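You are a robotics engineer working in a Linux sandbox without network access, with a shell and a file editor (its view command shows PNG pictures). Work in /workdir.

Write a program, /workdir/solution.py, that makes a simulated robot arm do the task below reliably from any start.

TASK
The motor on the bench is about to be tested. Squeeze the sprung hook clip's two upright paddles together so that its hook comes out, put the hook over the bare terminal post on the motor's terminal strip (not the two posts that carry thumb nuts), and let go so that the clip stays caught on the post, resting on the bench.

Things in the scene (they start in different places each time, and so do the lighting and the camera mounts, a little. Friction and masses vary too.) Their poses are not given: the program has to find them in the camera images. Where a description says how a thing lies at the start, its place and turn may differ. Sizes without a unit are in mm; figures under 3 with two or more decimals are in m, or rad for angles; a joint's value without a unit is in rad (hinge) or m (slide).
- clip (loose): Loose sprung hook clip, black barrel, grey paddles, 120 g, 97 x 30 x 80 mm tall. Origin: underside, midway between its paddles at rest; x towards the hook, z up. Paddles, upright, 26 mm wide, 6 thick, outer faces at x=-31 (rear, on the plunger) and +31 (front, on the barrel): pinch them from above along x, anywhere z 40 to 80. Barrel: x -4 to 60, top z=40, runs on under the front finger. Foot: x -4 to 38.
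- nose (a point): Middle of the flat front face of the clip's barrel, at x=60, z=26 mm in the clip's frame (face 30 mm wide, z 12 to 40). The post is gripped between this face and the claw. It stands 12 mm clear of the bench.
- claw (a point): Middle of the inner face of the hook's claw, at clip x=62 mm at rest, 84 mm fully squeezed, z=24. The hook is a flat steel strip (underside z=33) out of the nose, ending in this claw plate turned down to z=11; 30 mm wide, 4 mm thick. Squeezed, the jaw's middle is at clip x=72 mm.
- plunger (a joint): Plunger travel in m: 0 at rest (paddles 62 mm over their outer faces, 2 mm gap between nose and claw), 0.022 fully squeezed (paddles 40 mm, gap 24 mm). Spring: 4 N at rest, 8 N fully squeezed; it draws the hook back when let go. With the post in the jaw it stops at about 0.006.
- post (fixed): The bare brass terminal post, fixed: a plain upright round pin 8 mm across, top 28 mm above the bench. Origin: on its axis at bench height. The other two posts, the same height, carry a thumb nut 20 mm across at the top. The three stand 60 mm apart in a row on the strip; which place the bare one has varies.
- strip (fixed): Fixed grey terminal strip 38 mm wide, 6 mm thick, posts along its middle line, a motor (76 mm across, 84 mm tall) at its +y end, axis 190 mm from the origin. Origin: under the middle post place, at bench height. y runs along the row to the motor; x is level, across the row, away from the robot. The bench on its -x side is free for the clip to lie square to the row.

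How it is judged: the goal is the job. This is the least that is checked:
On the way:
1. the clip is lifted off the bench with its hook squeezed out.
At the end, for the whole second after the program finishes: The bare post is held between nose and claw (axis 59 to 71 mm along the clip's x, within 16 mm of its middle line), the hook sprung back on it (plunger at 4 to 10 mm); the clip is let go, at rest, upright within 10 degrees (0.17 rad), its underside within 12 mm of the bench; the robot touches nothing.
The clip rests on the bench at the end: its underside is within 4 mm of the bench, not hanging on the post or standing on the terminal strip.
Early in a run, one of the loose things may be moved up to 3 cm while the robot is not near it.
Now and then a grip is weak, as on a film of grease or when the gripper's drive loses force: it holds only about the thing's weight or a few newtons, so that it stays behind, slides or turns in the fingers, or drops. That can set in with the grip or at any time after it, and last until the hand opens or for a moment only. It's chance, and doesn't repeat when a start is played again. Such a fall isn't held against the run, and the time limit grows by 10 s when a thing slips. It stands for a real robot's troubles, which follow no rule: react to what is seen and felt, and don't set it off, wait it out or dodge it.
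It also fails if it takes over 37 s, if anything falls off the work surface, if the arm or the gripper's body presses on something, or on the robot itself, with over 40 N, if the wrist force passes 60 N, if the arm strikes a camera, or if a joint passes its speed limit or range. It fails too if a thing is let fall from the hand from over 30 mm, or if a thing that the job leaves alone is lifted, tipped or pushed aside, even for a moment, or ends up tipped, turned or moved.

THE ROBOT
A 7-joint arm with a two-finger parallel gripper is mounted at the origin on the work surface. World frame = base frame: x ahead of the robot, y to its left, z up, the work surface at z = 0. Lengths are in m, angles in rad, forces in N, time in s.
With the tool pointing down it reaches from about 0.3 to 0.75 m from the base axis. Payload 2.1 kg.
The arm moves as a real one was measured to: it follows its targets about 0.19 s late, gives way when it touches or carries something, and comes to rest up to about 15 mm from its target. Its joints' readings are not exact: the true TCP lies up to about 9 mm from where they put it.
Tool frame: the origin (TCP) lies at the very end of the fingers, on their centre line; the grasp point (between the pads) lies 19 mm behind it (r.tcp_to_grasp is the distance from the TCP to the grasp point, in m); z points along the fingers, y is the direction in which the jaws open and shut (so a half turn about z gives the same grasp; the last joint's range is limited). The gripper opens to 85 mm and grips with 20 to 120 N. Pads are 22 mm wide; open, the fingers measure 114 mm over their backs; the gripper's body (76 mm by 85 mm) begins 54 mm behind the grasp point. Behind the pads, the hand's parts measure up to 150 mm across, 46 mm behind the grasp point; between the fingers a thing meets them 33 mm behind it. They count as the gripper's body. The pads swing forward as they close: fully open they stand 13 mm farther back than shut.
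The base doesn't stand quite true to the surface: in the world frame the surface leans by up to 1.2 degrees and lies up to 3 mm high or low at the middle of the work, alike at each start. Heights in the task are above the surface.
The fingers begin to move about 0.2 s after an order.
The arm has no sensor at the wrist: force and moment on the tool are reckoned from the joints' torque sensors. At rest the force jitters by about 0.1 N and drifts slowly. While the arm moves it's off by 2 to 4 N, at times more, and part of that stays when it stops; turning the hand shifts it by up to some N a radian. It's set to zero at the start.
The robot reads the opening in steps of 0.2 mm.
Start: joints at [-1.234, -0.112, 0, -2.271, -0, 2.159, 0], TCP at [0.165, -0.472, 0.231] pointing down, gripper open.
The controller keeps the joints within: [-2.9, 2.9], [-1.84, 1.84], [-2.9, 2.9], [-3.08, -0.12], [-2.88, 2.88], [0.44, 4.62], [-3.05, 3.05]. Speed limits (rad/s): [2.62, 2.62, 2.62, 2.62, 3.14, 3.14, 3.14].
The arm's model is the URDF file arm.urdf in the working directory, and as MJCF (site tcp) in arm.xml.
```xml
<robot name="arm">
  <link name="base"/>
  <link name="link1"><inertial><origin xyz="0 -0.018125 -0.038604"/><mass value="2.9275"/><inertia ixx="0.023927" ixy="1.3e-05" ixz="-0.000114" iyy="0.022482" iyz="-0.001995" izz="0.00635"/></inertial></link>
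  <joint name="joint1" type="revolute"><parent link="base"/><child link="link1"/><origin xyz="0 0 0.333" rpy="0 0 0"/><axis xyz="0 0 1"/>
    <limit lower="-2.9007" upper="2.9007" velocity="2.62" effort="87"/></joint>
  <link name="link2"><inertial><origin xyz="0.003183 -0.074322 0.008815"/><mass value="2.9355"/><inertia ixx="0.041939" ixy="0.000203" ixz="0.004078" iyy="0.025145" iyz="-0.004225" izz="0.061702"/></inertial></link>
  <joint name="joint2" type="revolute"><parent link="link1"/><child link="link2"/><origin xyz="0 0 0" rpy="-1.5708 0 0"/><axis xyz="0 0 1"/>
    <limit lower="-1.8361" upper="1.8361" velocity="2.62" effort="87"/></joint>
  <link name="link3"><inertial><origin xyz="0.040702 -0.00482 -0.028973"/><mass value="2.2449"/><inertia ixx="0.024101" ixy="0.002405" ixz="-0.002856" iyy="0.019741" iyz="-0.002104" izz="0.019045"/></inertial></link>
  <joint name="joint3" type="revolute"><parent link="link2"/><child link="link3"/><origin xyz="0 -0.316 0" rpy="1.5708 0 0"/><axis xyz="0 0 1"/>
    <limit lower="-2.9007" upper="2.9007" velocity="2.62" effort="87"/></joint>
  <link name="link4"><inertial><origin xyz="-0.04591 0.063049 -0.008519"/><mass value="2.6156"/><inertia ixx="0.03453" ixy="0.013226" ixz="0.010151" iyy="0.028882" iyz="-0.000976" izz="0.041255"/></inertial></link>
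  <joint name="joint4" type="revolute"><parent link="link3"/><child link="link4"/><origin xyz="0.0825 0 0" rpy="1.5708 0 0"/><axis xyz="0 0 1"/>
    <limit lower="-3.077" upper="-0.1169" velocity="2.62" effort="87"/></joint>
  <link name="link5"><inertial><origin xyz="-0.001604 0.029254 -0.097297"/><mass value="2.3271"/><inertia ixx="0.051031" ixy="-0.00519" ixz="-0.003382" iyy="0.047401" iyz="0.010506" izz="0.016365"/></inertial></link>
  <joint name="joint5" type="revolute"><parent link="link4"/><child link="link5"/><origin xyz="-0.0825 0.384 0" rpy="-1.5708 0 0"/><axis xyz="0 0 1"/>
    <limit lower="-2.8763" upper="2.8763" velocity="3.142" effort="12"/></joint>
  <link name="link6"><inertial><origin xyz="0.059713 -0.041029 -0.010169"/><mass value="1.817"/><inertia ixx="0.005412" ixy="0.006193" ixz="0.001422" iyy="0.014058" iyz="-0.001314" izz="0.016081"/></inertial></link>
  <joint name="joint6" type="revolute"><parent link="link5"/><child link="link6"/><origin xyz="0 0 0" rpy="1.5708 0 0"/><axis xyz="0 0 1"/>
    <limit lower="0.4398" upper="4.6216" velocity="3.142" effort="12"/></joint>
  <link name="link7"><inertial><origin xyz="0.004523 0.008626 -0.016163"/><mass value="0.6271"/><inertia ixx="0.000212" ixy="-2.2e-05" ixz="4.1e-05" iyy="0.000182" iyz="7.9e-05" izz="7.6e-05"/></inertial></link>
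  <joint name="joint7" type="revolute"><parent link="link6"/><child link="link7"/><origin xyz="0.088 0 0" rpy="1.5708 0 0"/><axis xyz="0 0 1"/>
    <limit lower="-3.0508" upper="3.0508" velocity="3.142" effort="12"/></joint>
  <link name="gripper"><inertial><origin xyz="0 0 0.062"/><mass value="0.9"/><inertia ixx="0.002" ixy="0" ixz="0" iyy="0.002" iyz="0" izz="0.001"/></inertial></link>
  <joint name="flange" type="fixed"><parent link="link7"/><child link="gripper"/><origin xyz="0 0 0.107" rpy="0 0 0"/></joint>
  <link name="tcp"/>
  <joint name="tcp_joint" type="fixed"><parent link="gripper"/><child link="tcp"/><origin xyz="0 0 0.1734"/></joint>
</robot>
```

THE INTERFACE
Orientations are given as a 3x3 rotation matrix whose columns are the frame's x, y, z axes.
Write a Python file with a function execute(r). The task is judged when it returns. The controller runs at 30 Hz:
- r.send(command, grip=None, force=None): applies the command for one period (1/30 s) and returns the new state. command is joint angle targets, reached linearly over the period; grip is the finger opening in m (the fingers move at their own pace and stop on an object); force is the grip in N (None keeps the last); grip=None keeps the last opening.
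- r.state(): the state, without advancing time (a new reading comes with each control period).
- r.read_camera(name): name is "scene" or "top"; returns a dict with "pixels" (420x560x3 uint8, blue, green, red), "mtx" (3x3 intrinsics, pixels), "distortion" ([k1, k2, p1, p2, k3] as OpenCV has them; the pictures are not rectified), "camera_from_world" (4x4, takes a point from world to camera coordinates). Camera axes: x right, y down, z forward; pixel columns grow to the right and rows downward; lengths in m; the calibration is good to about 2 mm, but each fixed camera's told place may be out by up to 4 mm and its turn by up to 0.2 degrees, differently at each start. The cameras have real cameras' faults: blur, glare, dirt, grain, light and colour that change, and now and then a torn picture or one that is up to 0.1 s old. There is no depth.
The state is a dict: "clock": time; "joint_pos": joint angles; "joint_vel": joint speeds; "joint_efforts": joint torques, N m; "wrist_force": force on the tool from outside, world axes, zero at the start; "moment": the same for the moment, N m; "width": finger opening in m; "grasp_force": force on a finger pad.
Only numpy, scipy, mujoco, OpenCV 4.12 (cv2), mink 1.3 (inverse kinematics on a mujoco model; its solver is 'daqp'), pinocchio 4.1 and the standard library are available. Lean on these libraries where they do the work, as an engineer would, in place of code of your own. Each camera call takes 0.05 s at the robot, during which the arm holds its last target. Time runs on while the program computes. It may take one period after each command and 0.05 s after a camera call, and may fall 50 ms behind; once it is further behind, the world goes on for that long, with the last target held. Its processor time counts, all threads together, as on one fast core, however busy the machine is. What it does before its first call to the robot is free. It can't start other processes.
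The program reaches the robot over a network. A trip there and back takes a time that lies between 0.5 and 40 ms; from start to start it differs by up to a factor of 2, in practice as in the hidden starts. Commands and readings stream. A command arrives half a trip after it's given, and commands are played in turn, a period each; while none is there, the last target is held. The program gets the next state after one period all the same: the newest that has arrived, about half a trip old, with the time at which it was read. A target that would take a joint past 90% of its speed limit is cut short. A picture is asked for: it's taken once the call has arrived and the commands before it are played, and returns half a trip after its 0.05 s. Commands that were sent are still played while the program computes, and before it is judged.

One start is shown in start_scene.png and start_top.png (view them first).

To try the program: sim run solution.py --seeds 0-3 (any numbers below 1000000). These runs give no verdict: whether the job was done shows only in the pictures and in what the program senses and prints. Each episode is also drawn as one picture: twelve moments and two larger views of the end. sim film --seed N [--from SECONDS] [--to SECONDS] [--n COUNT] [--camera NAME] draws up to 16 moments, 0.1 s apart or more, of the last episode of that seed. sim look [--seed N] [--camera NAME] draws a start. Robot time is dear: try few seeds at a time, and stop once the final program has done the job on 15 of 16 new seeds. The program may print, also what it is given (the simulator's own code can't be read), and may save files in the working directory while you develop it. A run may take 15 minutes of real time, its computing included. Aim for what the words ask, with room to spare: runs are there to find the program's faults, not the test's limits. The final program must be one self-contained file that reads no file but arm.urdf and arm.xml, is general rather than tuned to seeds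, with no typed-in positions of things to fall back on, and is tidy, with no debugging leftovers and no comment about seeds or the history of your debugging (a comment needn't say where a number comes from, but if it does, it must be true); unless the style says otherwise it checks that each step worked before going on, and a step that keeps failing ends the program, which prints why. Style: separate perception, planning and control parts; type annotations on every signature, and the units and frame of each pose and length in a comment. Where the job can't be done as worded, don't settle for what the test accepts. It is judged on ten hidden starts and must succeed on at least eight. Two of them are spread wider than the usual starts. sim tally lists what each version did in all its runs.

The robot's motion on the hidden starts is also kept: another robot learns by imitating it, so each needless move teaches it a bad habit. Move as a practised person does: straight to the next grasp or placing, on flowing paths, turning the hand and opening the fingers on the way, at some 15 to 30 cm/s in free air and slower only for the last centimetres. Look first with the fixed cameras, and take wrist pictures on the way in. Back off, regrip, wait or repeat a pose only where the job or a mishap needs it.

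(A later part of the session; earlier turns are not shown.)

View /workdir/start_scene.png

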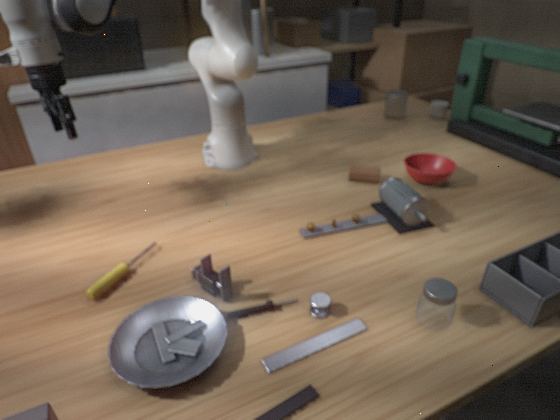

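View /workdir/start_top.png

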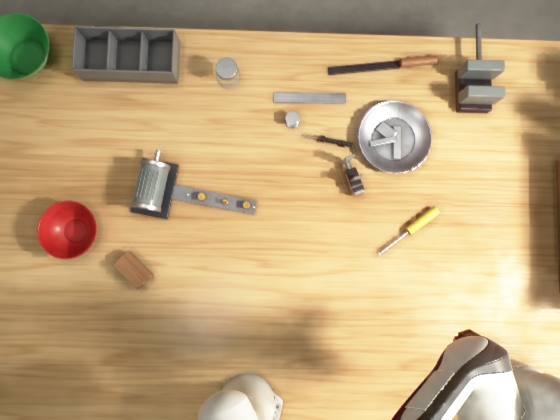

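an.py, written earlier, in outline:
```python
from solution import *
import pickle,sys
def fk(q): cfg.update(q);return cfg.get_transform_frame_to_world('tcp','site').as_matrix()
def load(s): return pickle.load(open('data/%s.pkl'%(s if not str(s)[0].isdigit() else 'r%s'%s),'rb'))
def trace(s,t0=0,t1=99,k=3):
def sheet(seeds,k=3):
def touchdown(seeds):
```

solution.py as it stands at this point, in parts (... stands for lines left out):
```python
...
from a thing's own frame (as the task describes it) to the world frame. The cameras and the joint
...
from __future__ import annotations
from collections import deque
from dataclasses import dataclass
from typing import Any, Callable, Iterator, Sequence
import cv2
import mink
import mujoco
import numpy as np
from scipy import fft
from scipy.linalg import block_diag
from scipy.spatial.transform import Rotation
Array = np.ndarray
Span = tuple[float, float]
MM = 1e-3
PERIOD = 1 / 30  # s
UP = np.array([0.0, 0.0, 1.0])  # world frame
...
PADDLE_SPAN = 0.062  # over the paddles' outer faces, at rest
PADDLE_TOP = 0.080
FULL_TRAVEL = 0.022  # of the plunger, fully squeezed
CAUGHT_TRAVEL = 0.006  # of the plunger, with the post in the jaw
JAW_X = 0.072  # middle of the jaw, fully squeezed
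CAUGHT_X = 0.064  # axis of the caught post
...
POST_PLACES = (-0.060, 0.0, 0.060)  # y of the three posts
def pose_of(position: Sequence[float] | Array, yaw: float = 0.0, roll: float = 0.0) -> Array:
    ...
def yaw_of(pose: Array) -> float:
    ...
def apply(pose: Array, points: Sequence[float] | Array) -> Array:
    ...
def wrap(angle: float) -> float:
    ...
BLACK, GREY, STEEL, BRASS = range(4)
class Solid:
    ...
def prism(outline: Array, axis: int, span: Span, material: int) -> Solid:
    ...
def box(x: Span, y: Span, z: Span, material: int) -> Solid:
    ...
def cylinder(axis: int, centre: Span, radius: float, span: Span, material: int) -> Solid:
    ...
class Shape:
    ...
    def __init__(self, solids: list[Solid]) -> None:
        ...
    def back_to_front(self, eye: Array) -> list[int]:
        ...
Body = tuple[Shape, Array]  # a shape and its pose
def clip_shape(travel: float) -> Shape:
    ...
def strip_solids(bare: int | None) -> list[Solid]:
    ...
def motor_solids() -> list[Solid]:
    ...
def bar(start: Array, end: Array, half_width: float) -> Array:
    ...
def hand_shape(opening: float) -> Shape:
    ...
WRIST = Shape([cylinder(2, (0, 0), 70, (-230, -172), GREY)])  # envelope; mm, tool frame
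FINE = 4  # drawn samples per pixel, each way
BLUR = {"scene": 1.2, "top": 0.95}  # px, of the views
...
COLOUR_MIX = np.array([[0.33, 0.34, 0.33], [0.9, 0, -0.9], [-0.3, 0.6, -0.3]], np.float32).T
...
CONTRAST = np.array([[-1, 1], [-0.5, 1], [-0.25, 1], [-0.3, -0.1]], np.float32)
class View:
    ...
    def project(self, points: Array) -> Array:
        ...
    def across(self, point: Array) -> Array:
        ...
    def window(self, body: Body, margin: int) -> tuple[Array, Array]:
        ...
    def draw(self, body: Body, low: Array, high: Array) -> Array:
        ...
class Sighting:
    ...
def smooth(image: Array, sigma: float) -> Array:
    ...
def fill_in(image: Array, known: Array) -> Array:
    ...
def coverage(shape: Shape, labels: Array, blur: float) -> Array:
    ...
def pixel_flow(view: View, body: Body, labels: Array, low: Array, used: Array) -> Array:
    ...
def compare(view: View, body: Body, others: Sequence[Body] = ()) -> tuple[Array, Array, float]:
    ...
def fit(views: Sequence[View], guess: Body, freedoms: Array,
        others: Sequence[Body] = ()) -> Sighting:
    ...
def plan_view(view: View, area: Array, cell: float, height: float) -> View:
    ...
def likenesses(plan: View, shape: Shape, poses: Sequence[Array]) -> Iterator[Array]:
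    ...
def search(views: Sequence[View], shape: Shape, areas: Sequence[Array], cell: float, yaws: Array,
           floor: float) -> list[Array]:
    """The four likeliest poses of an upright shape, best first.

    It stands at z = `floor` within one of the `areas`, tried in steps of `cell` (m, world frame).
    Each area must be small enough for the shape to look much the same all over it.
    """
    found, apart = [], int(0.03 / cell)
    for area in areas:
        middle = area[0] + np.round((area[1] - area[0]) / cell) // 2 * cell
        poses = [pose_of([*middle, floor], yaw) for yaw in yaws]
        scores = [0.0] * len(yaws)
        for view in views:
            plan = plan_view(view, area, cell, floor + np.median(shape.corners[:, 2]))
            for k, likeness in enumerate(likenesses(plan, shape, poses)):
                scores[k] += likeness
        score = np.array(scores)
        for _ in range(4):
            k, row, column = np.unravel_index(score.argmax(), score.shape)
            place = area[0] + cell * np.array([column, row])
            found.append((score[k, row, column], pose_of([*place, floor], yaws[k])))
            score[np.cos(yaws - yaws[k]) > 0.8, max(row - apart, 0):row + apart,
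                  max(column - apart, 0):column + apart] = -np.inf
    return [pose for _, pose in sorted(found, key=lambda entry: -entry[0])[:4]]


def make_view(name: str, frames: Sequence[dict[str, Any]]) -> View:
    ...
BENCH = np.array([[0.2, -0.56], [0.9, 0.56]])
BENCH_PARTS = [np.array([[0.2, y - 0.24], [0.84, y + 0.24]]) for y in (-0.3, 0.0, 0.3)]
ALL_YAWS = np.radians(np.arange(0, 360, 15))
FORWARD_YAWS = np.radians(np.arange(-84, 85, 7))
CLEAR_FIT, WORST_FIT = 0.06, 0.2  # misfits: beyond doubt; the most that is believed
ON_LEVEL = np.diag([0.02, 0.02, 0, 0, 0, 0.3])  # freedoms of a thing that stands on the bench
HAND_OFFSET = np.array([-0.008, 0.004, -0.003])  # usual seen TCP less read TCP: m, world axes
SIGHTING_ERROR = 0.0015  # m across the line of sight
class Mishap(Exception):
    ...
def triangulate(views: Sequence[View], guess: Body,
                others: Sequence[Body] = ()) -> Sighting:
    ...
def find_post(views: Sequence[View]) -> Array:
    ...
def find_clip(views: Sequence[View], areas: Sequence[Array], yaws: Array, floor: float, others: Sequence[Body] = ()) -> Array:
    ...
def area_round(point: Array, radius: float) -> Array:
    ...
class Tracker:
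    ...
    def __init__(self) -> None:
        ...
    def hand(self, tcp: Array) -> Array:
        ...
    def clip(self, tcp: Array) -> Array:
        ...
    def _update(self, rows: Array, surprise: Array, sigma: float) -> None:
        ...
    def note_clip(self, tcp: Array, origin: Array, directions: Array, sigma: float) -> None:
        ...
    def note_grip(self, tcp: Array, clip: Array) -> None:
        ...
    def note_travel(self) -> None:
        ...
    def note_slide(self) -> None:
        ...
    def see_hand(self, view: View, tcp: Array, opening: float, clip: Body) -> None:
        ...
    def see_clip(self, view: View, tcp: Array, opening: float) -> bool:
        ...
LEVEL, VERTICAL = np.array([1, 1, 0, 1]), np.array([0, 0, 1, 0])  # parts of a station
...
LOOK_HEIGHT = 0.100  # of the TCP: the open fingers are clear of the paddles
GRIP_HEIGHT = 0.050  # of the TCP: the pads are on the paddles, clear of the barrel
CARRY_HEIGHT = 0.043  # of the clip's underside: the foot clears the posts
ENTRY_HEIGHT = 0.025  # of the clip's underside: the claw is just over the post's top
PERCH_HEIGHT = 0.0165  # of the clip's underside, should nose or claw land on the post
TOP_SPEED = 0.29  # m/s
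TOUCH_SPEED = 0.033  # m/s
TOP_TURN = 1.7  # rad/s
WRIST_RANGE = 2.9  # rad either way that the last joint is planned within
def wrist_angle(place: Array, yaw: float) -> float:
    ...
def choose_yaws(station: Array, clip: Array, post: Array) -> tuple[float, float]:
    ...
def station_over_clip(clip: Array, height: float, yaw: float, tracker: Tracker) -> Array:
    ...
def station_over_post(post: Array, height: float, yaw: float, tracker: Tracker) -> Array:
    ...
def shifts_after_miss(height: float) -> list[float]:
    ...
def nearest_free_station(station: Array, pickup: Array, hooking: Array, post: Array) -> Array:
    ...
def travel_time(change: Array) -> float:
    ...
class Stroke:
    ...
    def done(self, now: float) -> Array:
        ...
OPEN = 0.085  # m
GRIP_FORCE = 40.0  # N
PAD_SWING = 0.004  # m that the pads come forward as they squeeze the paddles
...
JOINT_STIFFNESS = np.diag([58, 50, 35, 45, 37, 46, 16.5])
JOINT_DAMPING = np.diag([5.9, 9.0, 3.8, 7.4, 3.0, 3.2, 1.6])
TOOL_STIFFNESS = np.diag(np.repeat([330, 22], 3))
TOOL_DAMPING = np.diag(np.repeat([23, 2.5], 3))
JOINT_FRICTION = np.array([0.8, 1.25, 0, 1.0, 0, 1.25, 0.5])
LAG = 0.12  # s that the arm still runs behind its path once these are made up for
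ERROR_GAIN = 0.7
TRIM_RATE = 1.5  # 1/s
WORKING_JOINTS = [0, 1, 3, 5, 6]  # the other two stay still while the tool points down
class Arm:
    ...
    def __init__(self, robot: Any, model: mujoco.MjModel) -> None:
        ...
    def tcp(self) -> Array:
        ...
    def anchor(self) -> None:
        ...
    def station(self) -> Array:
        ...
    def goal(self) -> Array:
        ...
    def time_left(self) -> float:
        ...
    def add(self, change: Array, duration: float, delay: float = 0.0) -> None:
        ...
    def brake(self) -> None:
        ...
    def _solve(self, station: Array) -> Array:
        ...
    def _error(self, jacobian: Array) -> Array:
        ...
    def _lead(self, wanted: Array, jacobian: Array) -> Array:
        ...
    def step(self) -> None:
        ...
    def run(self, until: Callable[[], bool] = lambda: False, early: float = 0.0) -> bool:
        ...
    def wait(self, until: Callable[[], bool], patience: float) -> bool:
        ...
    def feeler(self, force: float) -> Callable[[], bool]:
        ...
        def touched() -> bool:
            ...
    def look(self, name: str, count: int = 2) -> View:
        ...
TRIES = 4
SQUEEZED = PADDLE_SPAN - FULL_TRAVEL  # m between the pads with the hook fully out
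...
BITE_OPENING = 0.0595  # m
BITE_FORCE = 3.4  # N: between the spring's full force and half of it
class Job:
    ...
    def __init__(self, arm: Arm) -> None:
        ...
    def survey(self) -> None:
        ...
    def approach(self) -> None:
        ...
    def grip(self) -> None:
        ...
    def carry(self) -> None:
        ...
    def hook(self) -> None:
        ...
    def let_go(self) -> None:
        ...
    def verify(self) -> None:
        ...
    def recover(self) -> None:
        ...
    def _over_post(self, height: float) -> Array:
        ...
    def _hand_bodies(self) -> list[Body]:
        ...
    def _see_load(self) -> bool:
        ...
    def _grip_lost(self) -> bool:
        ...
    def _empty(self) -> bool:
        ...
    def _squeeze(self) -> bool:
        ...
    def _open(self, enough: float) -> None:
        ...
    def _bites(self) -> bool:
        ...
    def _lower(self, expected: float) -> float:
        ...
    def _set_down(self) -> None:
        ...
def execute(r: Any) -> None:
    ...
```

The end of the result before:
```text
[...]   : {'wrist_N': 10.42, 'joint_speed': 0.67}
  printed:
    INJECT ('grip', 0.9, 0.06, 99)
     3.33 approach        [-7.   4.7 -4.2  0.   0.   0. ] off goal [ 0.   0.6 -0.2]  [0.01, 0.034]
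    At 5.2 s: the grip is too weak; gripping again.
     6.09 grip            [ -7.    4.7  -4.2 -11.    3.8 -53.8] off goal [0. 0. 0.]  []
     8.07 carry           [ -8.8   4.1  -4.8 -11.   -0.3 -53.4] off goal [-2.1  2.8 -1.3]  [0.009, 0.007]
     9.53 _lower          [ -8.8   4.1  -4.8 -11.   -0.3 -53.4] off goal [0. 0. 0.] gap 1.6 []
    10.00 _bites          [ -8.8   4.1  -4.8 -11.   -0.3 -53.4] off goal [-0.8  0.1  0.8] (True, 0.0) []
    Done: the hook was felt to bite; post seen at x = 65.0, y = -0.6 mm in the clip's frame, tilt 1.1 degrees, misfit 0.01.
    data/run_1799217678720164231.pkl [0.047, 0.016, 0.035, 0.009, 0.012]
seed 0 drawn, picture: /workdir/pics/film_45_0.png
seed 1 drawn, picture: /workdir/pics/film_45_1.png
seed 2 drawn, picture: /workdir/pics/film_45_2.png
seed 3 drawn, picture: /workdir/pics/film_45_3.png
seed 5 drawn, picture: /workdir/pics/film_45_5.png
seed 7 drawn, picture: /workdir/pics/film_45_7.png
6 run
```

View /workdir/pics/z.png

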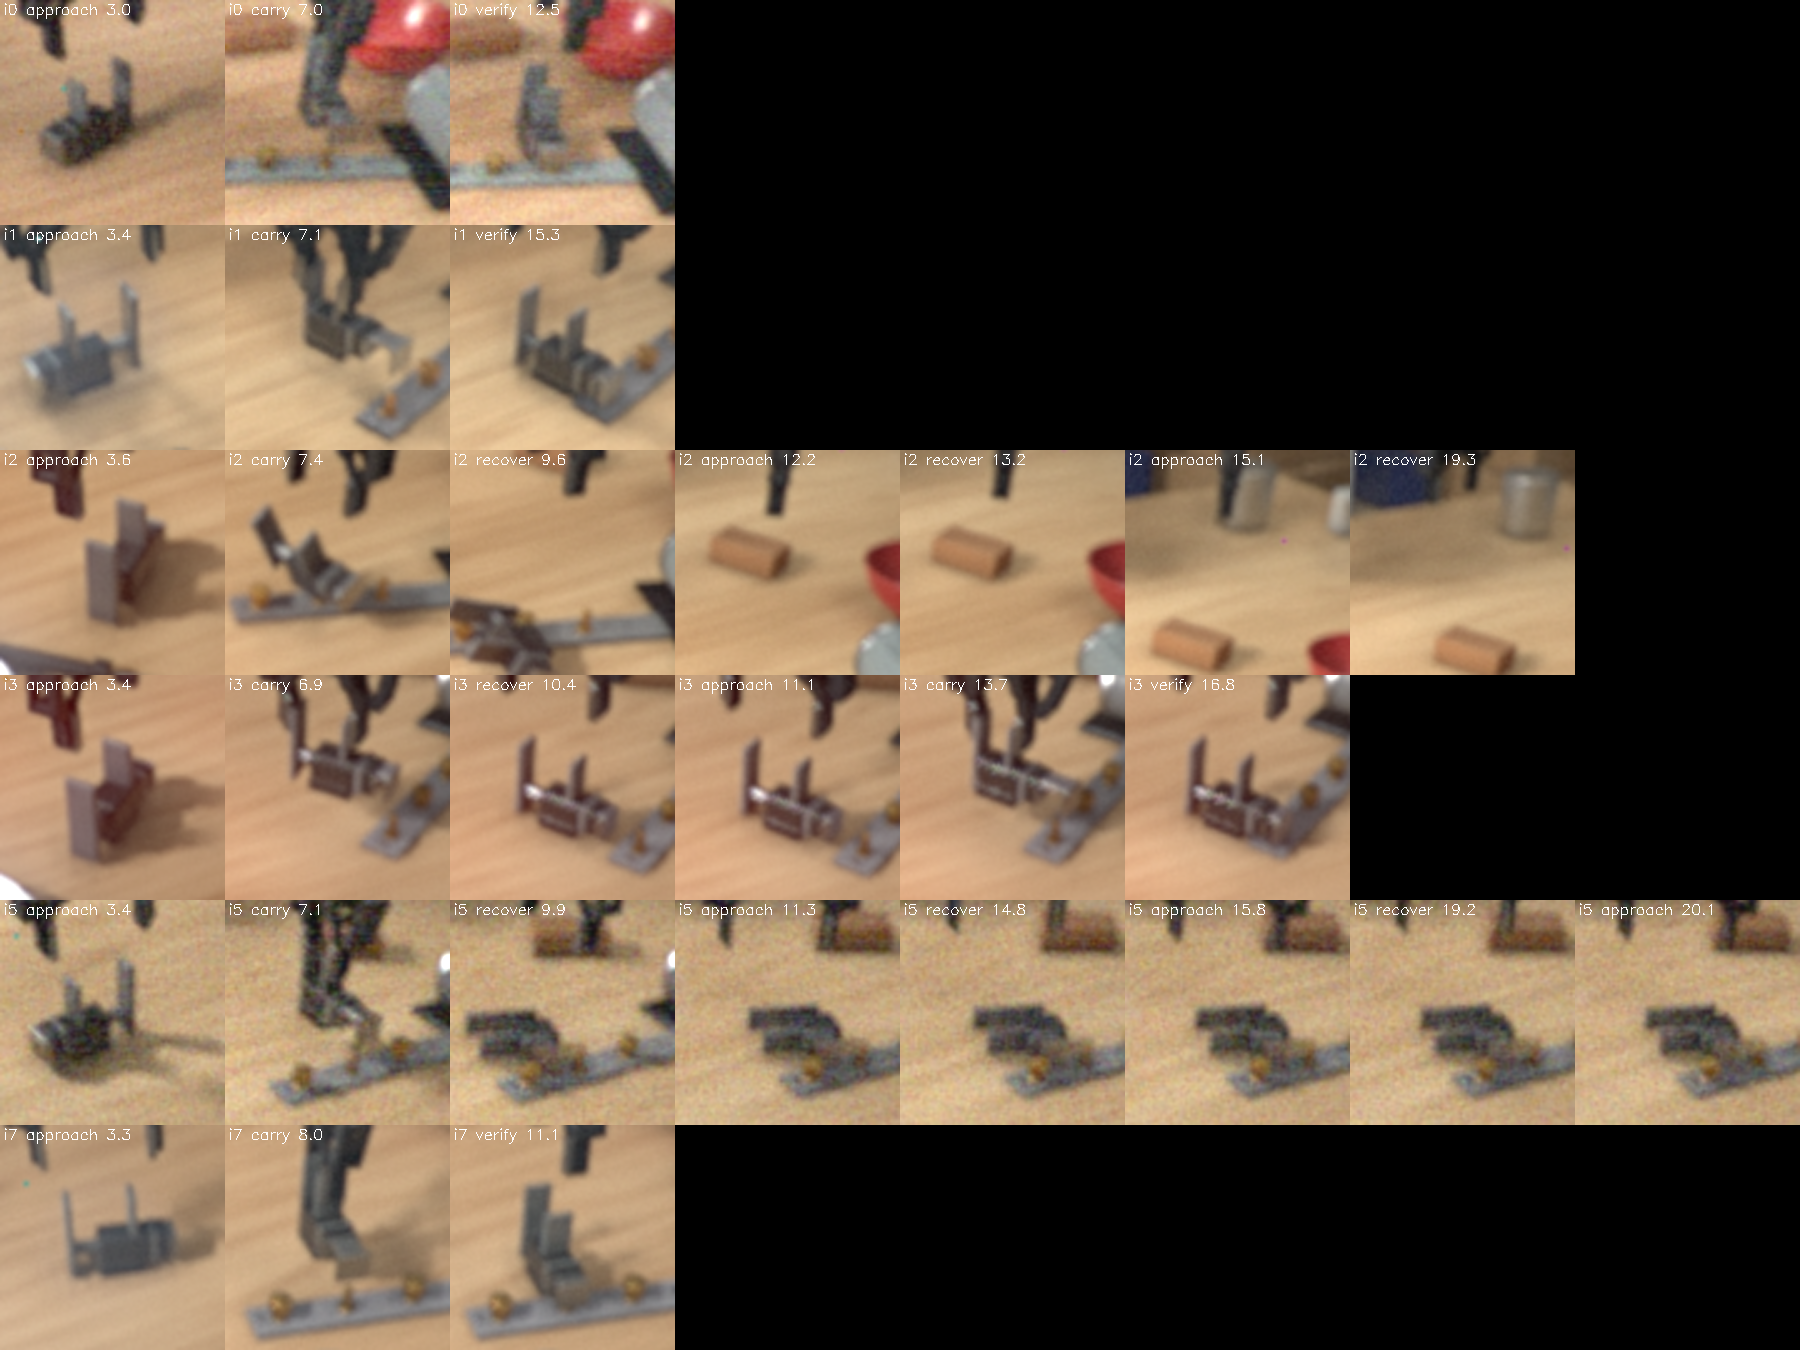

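```bash
cd /workdir; cat > t13.py <<'E'
from an import *
import solution as S,glob,inspect
cv2.setNumThreads(1)
src=inspect.getsource(S.search).replace("return [pose for _, pose in","return [(_,pose) for _, pose in");exec(src)
def show(tag,V,areas,z,oth=()):
    o=[]
    for sc,p in search(V,clip_shape(0),areas,.005,ALL_YAWS,z)[:3]:
        r=triangulate(V,(clip_shape(0),p),oth);o.append('%.2f/%.3f@%s'%(sc/2/len(V),r.misfit,(r.pose[:2,3]*1e3).astype(int)))
    print(tag,*o)
for s in [*range(12),*range(16,23),'i2','i3','i5']:
    d=load(s);ph='recover' if isinstance(s,str) else 'approach';F=[f for f in d['F'] if f[0]==ph][:2];T=pose_of(HAND_OFFSET)@fk(F[1][3]['joint_pos'])
    show(s,[make_view('scene',[f[2] for f in F])],[area_round(T[:3,3],.3)],d['EV'][0][3][2,3],[(hand_shape(.085),T),(WRIST,T)])
for s in [*range(12),*range(16,23)]:
    d=load(s);show(('both',s),[make_view(d['F'][k][1],[f[2] for f in d['F'][k:k+2]]) for k in(0,2)],BENCH_PARTS,0)
n=0
for f in glob.glob('data/[ri][0-9]*.pkl'):
    F=pickle.load(open(f,'rb'))['F']
    for a,b in zip(F,F[1:]):
        if a[1]==b[1] and b[3]['clock']-a[3]['clock']<.15:
            n+=1;x,y=(smooth(q[2]['pixels'].mean(2),1) for q in(a,b));sh=np.array([cv2.phaseCorrelate(x[k:k+60].copy(),y[k:k+60].copy(),cv2.createHanningWindow((560,60),5))[0][0] for k in range(0,420,60)])
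            if abs(sh).max()>1:print('torn?',f,a[0],a[1],sh)
print(n)
E
OMP_NUM_THREADS=1 python3 t13.py
```

```text
0 1.01/0.028@[ 433 -146] 0.86/0.114@[ 440 -187] 0.82/0.267@[ 446 -152]
1 1.02/0.022@[ 575 -175] 0.92/0.143@[ 577 -176] 0.88/0.167@[ 570 -210]
2 0.91/0.010@[ 623 -170] 0.77/0.055@[ 625 -171] 0.76/0.225@[ 639 -147]
3 0.89/0.010@[ 615 -200] 0.83/0.329@[627  41] 0.81/0.075@[ 711 -433]
4 0.97/0.014@[550 -98] 0.84/0.168@[ 524 -129] 0.80/0.015@[550 -98]
5 0.95/0.027@[ 518 -127] 0.88/0.126@[ 553 -141] 0.82/0.202@[ 518 -166]
6 1.09/0.011@[ 503 -100] 0.84/0.107@[ 502 -101] 0.80/0.146@[ 463 -116]
7 1.00/0.010@[ 504 -133] 0.88/0.048@[523 -80] 0.81/0.010@[ 504 -133]
8 0.99/0.012@[611 -79] 0.84/0.156@[ 578 -124] 0.79/0.012@[611 -79]
9 1.00/0.028@[ 544 -162] 0.87/0.028@[ 543 -161] 0.80/0.583@[ 343 -156]
10 0.89/0.011@[ 511 -257] 0.86/0.472@[ 273 -191] 0.84/0.043@[ 511 -257]
11 0.89/0.011@[ 491 -228] 0.82/0.167@[ 514 -208] 0.81/0.388@[ 230 -169]
16 0.94/0.006@[ 582 -224] 0.92/0.040@[ 581 -223] 0.89/1.000@[ 388 -126]
17 1.05/0.007@[ 455 -139] 0.86/0.079@[ 458 -141] 0.79/0.140@[ 457 -113]
18 0.98/0.016@[ 520 -181] 0.86/0.097@[ 531 -182] 0.85/0.107@[ 534 -125]
19 0.91/0.008@[ 419 -121] 0.85/0.046@[ 420 -121] 0.83/0.137@[ 459 -122]
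20 0.97/0.016@[ 475 -278] 0.88/0.072@[ 489 -223] 0.82/0.158@[517 -31]
21 0.89/0.025@[ 617 -189] 0.81/0.072@[ 646 -141] 0.78/0.054@[434 -44]
22 1.01/0.023@[ 528 -319] 0.80/0.091@[ 496 -274] 0.77/0.133@[ 722 -444]
i2 0.85/0.289@[338 379] 0.82/1.000@[356 348] 0.82/0.176@[337 370]
i3 0.91/0.030@[526  19] 0.76/0.033@[527  19] 0.71/0.190@[557  44]
i5 0.86/0.095@[516 134] 0.81/0.118@[536 174] 0.80/0.116@[516 132]
('both', 0) 0.94/0.029@[ 433 -146] 0.89/0.158@[ 442 -168] 0.88/0.030@[ 433 -146]
('both', 1) 0.95/0.035@[ 576 -175] 0.91/0.036@[ 576 -175] 0.84/0.287@[ 582 -220]
('both', 2) 0.92/0.014@[ 607 -180] 0.86/0.014@[ 607 -180] 0.86/0.155@[ 594 -160]
('both', 3) 0.81/0.016@[ 594 -192] 0.77/0.016@[ 594 -192] 0.73/0.155@[ 575 -179]
('both', 4) 0.94/0.015@[550 -98] 0.92/0.016@[550 -98] 0.86/0.170@[ 534 -133]
('both', 5) 0.90/0.031@[ 518 -127] 0.90/0.031@[ 518 -127] 0.84/0.264@[ 519 -165]
('both', 6) 0.96/0.021@[ 503 -100] 0.88/0.022@[ 503 -100] 0.84/0.228@[480 -98]
('both', 7) 0.92/0.011@[ 504 -133] 0.92/0.011@[ 504 -133] 0.87/0.107@[ 517 -100]
('both', 8) 0.90/0.014@[596 -82] 0.87/0.014@[596 -82] 0.82/0.148@[ 577 -122]
('both', 9) 0.82/0.040@[ 524 -169] 0.81/0.041@[ 524 -169] 0.73/0.331@[ 515 -144]
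('both', 10) 0.91/0.015@[ 510 -257] 0.81/0.188@[ 541 -254] 0.75/0.144@[ 568 -251]
('both', 11) 0.81/0.031@[ 492 -228] 0.70/0.302@[ 471 -214] 0.66/0.104@[ 497 -214]
('both', 16) 0.95/0.018@[ 590 -207] 0.84/0.018@[ 590 -207] 0.83/0.163@[ 565 -205]
('both', 17) 0.95/0.021@[ 455 -139] 0.92/0.021@[ 455 -139] 0.82/0.305@[ 425 -149]
('both', 18) 0.85/0.023@[ 517 -211] 0.79/0.078@[ 530 -154] 0.77/0.078@[ 529 -155]
('both', 19) 0.92/0.030@[ 419 -121] 0.87/0.030@[ 419 -121] 0.86/0.264@[ 458 -117]
('both', 20) 0.94/0.024@[ 475 -278] 0.85/0.089@[ 486 -224] 0.74/0.169@[ 478 -259]
('both', 21) 0.88/0.026@[ 617 -189] 0.83/0.093@[ 634 -134] 0.83/0.089@[ 634 -135]
('both', 22) 0.95/0.020@[ 529 -319] 0.84/0.081@[ 494 -280] 0.71/0.058@[ 515 -316]
torn? data/i2.pkl carry scene [ 0.2  0.5  1.4  0.2 -0.  -0.   0. ]
torn? data/r3.pkl sight_held_clip scene [-0.5 -1.  -1.  -0.8  0.   0.   0. ]
141
```

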